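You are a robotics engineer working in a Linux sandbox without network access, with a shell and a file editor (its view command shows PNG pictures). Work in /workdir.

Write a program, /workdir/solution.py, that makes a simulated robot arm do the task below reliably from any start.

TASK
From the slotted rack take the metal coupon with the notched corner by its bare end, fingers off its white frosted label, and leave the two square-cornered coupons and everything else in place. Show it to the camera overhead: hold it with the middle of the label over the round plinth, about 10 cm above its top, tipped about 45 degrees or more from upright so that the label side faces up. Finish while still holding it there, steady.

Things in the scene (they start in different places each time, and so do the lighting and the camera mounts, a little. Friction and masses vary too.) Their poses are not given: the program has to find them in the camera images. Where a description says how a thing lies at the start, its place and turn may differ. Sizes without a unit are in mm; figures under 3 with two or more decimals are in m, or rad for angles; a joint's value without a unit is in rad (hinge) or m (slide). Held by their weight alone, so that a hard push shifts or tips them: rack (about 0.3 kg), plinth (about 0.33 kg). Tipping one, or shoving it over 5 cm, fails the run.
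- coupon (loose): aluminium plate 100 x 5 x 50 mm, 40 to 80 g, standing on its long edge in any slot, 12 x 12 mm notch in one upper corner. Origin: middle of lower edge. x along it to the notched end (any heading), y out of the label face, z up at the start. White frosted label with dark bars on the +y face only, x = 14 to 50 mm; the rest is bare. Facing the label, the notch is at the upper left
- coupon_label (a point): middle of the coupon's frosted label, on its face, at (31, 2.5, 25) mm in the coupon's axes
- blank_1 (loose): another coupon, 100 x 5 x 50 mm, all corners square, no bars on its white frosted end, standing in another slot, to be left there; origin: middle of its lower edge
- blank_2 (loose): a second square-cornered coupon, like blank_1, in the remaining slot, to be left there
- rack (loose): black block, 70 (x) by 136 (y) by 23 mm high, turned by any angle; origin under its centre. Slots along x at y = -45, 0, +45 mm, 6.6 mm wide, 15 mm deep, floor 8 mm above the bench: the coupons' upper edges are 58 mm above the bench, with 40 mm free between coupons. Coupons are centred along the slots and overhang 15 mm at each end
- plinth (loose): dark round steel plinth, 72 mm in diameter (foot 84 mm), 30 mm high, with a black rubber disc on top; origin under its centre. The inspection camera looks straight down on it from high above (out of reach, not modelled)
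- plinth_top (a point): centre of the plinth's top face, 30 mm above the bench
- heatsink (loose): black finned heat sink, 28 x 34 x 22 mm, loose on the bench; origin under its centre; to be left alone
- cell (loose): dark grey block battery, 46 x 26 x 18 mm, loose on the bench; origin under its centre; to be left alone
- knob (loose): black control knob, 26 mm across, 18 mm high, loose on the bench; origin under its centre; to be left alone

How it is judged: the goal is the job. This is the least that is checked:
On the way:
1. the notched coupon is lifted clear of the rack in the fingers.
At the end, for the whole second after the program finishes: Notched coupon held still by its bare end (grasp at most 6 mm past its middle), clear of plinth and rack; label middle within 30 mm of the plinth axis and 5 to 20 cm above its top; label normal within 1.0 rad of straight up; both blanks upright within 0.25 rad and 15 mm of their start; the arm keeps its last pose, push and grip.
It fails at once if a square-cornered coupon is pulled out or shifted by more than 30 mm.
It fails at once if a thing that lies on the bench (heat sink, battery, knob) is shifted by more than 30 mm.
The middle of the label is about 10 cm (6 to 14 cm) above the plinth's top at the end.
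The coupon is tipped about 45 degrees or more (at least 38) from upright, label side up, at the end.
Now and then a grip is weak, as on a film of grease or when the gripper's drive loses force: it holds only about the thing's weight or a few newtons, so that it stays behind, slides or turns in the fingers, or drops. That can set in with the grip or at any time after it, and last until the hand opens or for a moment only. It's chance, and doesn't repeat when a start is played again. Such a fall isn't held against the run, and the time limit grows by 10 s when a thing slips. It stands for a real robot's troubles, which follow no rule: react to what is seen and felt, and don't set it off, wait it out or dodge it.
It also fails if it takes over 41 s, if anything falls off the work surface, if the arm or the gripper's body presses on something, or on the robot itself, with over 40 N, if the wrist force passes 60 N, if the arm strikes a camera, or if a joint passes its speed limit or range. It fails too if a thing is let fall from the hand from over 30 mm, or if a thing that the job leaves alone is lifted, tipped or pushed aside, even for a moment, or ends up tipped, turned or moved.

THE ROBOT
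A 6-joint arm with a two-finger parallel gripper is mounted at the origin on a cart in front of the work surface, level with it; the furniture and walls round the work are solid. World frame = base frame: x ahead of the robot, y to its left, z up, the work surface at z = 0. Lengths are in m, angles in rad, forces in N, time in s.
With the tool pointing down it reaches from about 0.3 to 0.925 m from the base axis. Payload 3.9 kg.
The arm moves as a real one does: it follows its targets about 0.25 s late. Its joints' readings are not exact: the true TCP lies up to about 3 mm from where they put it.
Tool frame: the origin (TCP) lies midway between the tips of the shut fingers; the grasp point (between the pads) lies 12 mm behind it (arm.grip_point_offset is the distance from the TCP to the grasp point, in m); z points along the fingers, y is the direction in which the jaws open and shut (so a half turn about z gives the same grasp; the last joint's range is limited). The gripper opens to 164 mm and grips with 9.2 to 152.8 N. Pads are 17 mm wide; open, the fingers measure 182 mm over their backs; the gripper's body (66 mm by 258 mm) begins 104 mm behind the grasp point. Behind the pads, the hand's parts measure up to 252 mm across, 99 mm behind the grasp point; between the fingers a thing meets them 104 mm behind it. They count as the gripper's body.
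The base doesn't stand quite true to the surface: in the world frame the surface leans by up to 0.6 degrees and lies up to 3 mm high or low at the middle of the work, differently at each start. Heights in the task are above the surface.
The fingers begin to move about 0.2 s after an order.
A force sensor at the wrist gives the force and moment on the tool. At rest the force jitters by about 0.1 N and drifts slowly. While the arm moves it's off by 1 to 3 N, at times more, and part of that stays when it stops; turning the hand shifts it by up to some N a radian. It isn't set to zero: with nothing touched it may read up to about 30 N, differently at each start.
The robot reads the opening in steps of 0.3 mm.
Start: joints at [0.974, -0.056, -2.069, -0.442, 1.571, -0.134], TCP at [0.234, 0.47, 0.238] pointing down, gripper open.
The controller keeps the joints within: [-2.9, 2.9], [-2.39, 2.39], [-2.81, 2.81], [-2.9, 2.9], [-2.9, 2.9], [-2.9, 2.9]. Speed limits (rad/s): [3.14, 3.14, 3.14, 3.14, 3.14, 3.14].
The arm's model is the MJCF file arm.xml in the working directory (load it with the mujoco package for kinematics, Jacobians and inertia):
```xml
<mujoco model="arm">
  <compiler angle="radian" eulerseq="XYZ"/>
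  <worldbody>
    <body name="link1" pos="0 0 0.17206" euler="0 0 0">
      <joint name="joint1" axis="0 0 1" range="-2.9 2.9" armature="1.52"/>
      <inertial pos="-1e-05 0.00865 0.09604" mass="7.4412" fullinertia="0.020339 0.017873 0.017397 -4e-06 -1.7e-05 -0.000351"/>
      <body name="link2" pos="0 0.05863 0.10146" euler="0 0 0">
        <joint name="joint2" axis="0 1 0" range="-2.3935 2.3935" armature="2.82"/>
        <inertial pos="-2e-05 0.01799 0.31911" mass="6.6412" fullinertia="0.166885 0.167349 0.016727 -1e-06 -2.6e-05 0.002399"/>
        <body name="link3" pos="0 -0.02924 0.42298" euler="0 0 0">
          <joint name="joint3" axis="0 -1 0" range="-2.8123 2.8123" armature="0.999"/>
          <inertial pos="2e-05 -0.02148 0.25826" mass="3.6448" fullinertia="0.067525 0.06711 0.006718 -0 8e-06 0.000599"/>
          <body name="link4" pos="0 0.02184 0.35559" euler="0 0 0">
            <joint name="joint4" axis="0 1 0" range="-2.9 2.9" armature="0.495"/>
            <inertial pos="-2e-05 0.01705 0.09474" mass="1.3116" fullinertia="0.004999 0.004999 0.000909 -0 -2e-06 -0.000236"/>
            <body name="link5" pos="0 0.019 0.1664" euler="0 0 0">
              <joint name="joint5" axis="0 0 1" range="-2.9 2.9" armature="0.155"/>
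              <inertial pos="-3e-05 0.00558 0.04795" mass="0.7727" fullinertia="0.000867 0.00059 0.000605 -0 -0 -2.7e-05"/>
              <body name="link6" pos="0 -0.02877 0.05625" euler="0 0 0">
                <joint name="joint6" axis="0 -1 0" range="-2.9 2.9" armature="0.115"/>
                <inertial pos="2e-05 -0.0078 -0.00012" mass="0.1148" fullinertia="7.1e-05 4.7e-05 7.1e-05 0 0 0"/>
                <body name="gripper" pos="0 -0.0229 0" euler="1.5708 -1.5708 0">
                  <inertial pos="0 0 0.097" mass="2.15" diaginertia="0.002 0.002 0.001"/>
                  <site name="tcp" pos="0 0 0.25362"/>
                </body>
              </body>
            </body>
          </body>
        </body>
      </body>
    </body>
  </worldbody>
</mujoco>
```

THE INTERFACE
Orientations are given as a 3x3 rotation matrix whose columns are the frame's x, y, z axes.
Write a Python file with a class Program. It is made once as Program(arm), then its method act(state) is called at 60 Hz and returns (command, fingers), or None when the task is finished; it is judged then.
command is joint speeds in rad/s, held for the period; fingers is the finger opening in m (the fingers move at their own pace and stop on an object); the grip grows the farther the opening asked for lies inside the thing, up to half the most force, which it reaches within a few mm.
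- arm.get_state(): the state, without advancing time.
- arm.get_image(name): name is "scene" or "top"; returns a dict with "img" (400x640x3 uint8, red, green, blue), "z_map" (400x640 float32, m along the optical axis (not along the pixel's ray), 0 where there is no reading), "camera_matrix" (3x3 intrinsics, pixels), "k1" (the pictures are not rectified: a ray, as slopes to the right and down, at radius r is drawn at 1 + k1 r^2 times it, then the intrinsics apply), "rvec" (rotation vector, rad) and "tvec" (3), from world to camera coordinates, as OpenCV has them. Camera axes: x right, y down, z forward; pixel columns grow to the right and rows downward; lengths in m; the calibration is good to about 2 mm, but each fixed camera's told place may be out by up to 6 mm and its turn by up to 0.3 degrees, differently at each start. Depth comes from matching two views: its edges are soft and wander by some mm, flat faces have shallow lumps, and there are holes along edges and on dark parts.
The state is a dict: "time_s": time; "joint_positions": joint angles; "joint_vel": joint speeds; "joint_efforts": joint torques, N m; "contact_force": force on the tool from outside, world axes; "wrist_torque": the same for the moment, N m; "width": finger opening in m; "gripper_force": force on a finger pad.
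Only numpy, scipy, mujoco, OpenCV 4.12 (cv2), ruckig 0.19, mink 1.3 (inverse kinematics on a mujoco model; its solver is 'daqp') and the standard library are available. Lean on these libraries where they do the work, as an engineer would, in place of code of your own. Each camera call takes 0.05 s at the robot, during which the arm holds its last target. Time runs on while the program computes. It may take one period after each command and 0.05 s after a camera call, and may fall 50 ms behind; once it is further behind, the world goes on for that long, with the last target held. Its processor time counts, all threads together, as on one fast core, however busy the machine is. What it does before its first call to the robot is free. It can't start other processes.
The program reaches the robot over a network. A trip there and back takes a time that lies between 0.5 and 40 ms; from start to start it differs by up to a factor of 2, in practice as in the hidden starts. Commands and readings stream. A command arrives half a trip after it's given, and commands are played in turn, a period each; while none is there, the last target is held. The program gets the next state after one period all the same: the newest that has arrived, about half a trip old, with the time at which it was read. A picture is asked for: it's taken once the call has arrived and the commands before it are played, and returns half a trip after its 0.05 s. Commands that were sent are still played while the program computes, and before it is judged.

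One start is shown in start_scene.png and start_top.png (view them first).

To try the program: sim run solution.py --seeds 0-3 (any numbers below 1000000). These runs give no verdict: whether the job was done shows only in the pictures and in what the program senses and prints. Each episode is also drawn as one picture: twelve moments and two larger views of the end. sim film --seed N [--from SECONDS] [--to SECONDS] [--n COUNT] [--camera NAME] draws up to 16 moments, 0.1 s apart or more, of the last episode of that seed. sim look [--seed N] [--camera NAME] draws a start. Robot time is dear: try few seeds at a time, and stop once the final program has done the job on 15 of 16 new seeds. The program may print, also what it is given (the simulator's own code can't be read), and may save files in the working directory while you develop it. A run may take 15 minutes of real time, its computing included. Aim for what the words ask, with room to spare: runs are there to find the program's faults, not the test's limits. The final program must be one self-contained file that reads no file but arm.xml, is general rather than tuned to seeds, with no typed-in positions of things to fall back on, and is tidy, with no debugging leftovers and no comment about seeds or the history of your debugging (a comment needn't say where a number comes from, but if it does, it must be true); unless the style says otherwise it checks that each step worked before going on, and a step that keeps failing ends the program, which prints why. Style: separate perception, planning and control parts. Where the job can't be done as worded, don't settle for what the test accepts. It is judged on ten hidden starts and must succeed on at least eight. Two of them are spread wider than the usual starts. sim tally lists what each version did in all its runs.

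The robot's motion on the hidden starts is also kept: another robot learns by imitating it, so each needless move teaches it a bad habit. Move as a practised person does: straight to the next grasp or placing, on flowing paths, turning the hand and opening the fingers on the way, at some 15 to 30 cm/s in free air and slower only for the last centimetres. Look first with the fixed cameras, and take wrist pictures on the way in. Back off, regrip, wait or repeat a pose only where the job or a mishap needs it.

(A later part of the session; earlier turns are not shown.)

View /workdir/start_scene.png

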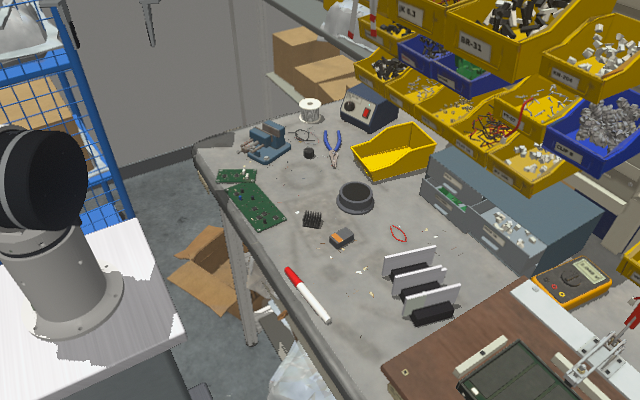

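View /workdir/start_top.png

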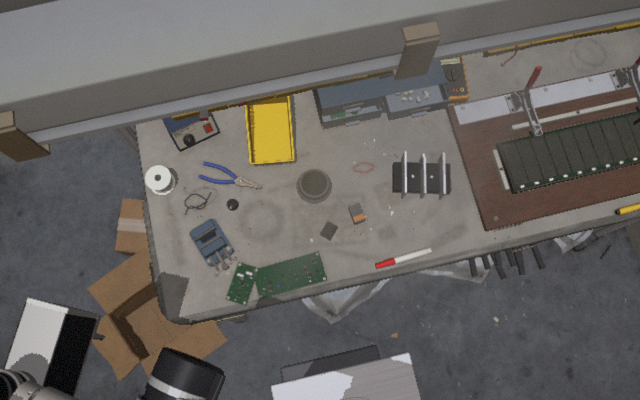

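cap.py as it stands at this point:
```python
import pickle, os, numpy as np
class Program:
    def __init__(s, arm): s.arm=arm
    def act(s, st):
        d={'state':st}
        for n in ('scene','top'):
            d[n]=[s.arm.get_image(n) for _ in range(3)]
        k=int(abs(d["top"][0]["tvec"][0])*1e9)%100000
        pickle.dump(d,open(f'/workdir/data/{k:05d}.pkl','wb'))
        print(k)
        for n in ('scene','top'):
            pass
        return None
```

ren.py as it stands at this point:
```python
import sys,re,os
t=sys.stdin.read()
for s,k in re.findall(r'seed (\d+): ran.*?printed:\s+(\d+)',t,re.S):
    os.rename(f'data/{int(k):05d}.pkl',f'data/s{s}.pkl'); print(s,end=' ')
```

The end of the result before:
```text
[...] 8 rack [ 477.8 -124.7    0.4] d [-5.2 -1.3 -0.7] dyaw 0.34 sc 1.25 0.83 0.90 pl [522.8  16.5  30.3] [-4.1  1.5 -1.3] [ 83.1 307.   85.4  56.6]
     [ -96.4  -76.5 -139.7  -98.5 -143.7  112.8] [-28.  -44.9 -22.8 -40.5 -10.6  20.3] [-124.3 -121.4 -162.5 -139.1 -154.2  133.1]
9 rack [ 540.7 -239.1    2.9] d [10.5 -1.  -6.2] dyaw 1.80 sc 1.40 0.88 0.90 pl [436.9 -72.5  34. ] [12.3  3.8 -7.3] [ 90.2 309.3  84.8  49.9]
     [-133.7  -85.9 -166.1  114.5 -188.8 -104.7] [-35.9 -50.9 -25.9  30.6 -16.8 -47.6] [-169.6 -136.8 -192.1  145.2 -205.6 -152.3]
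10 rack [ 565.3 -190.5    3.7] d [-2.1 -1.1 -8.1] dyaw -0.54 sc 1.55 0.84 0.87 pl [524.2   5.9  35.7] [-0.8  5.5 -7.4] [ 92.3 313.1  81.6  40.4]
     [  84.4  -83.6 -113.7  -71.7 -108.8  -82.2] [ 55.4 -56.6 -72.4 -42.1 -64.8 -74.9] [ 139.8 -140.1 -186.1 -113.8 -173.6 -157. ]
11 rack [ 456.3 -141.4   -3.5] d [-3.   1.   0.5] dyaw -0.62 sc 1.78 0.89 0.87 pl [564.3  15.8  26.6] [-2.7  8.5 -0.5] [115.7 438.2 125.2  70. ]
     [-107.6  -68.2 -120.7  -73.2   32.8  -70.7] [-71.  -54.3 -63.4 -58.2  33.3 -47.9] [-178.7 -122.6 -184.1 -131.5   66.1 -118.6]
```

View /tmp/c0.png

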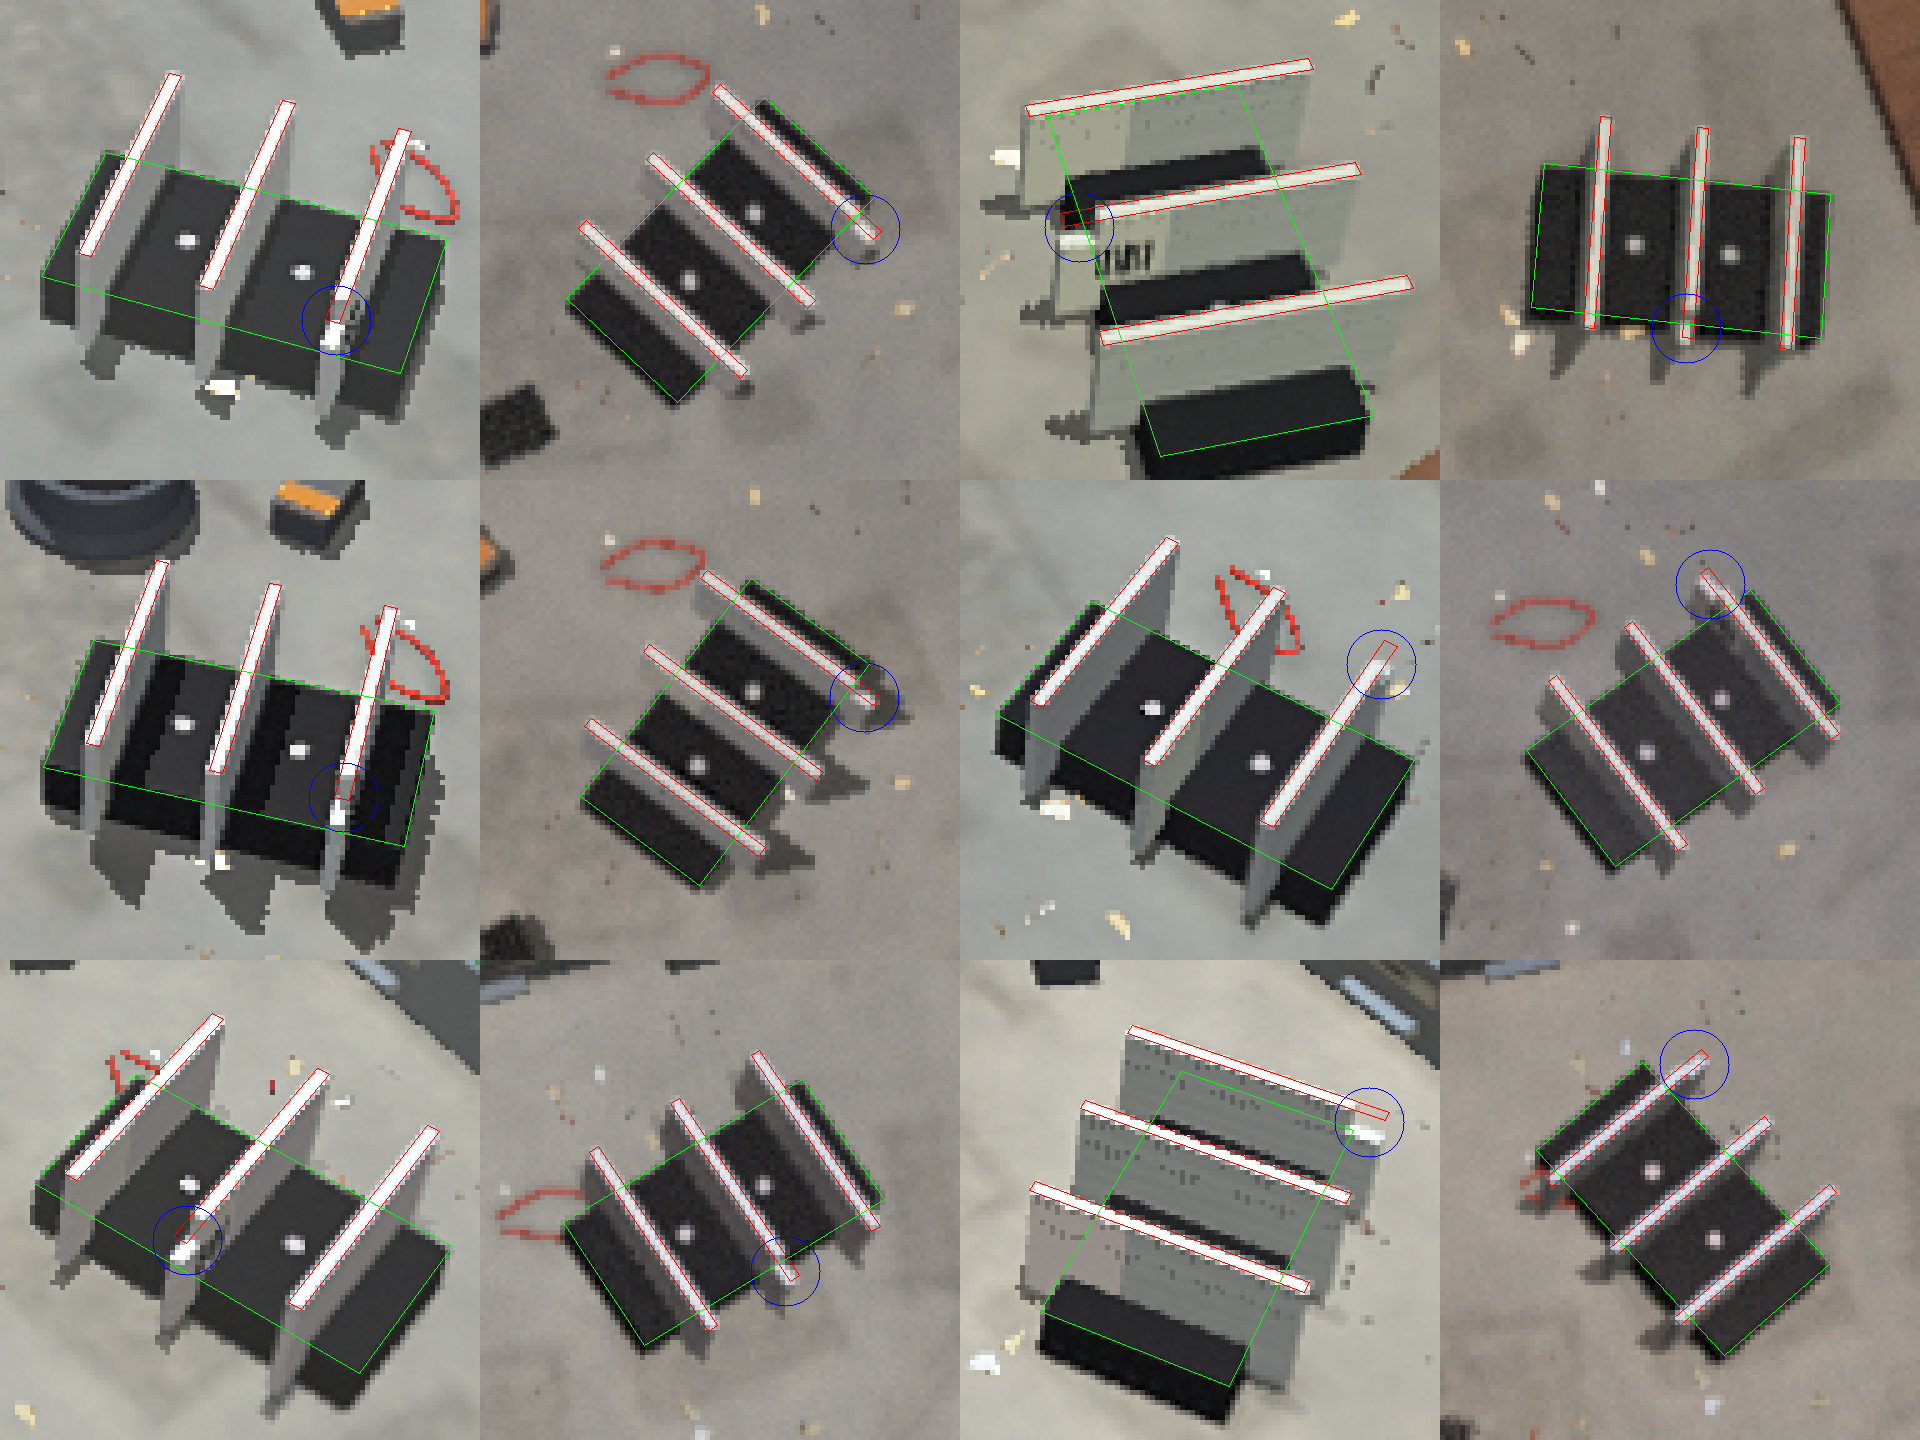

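```bash
cd /workdir; cat > p_kin.py <<'E'

# ------------------------------------------------------------------ planning

class Kinematics:
    JOINT_LIMITS = np.array([2.9, 2.39, 2.81, 2.9, 2.9, 2.9]) - 0.08

    def __init__(self):
        self.model = mujoco.MjModel.from_xml_path("arm.xml")
        self.configuration = mink.Configuration(self.model)
        self.data = self.configuration.data
        self.task = mink.FrameTask("tcp", "site", position_cost=1.0, orientation_cost=0.3)

    def tool(self, q):
        self.configuration.update(q)
        return pose(self.data.site_xpos[0], self.data.site_xmat[0].reshape(3, 3))

    def solve(self, tool, seed):
        """Joint angles near the seed for a tool pose, or None."""
        self.task.set_target(mink.SE3.from_matrix(tool))
        q = np.array(seed, float)
        for _ in range(20):
            if np.abs(self.tool(q) - tool).max() < 5e-5:
                return q if (np.abs(q) < self.JOINT_LIMITS).all() else None
            step = mink.solve_ik(self.configuration, [self.task], 1.0, "daqp", damping=1e-6, limits=[])
            q = q + step * min(1.0, 0.6 / np.abs(step).max())
        return None
E
cat > exp1.py <<'E'
import pickle,time
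class Program:
    def __init__(s,arm):
        s.arm=arm;s.k=Kinematics();s.g=s.run();s.f=0.164;s.log=[]
    def act(s,st):
        s.st=st
        try: v=next(s.g)
        except StopIteration: return None
        s.q=s.q+v*DT
        s.log.append((st,s.q.copy(),s.f))
        return v,s.f
    def go(s,q,T):
        q0=s.q.copy()
        for u in np.linspace(0,1,int(T*60))[1:]:
            yield (q0+(q-q0)*(10*u**3-15*u**4+6*u**5)-s.q)/DT
    def wait(s,T):
        for _ in range(int(T*60)): yield np.zeros(6)
    def snap(s,name):
        s.out[name]={'state':s.st,**{n:s.arm.get_image(n) for n in CAMERAS}}
    def run(s):
        s.out={};s.q=s.st['joint_positions'].copy();s.snap('start')
        V=[View(s.out['start'][n]) for n in CAMERAS];M=[BenchMap(v) for v in V]
        pl=find_plinth(M);sc,xy,yaw=find_rack_roughly(M)
        F=[fit_rack(m.view,np.append(xy,m.level_near(xy)),yaw)[0] for m in M]
        E=[notch_evidence(v,f) for v,f in zip(V,F)]
        slot,end=max(E[0],key=lambda k:E[0][k]+E[1][k])
        C=[f@pose([0,SLOTS[slot],SLOT_FLOOR],turn(UP,0 if end>0 else np.pi)) for f in F]
        s.out['C']=C;s.out['F']=F;s.out['pl']=pl
        c=C[0].copy();c[:3,3]=(C[0][:3,3]+C[1][:3,3])/2
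        G=[c@pose([-.02,0,.027],np.diag(d)) for d in([1,-1,-1],[-1,1,-1])]
        sol=[]
        for g in G:
          for j6 in(-2,0,2):
            q=s.k.solve(pose([0,0,.05])@g,[0,0,-2.07,-.44,1.57,j6])
            if q is not None: sol.append((abs(q[5]-s.q[5]),q,g))
        _,q,g=min(sol,key=lambda x:x[0])
        s.f=.036
        yield from s.go(s.k.solve(pose([-.03,0,.09])@g,q),2.5)
        yield from s.go(q,.6)
        yield from s.wait(.6);s.snap('hover')
        yield from s.go(s.k.solve(g,q),.7)
        yield from s.wait(.6);s.snap('down')
        s.f=0
        yield from s.wait(1.0);s.snap('closed')
        yield from s.go(s.k.solve(pose([0,0,.065])@g,q),.8)
        yield from s.wait(.6);s.snap('lift')
        s.out['log']=s.log
        k=int(abs(s.out['start']['top']['tvec'][0])*1e9)%100000
        pickle.dump(s.out,open(f'/workdir/data/{k:05d}.pkl','wb'));print(k)
E
cat p_head.py p_perc.py p_kin.py exp1.py > e1.py; sed -i "s#f'data/s{s}.pkl'#f'data/{sys.argv[1] if sys.argv[1:] else \"s\"}{s}.pkl'#" ren.py; sim run e1.py --seeds 0-3 | tee /tmp/o; python ren.py e </tmp/o; ls pics
```

```text
seed 0: ran (9.77 s, 0.47 s of it while the program computed)
  peaks (forces smoothed over 0.04 s; joint_speed as a share of its limit): {'wrist_N': 2.54, 'joint_speed': 0.34}
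  printed:
    32378
seed 1: ran (9.57 s, 0.31 s of it while the program computed)
  peaks (forces smoothed over 0.04 s; joint_speed as a share of its limit): {'wrist_N': 1.94, 'joint_speed': 0.39}
  printed:
    80098
seed 2: ran (9.57 s, 0.29 s of it while the program computed)
  peaks (forces smoothed over 0.04 s; joint_speed as a share of its limit): {'wrist_N': 2.04, 'joint_speed': 0.34}
  printed:
    62254
seed 3: ran (9.7 s, 0.34 s of it while the program computed)
  peaks (forces smoothed over 0.04 s; joint_speed as a share of its limit): {'wrist_N': 2.5, 'joint_speed': 0.37}
  printed:
    14496
seed 0 drawn, picture: /workdir/pics/film_16_0.png
seed 1 drawn, picture: /workdir/pics/film_16_1.png
seed 2 drawn, picture: /workdir/pics/film_16_2.png
seed 3 drawn, picture: /workdir/pics/film_16_3.png
4 run
0 1 2 3 film_16_0.png
film_16_1.png
film_16_2.png
film_16_3.png
```

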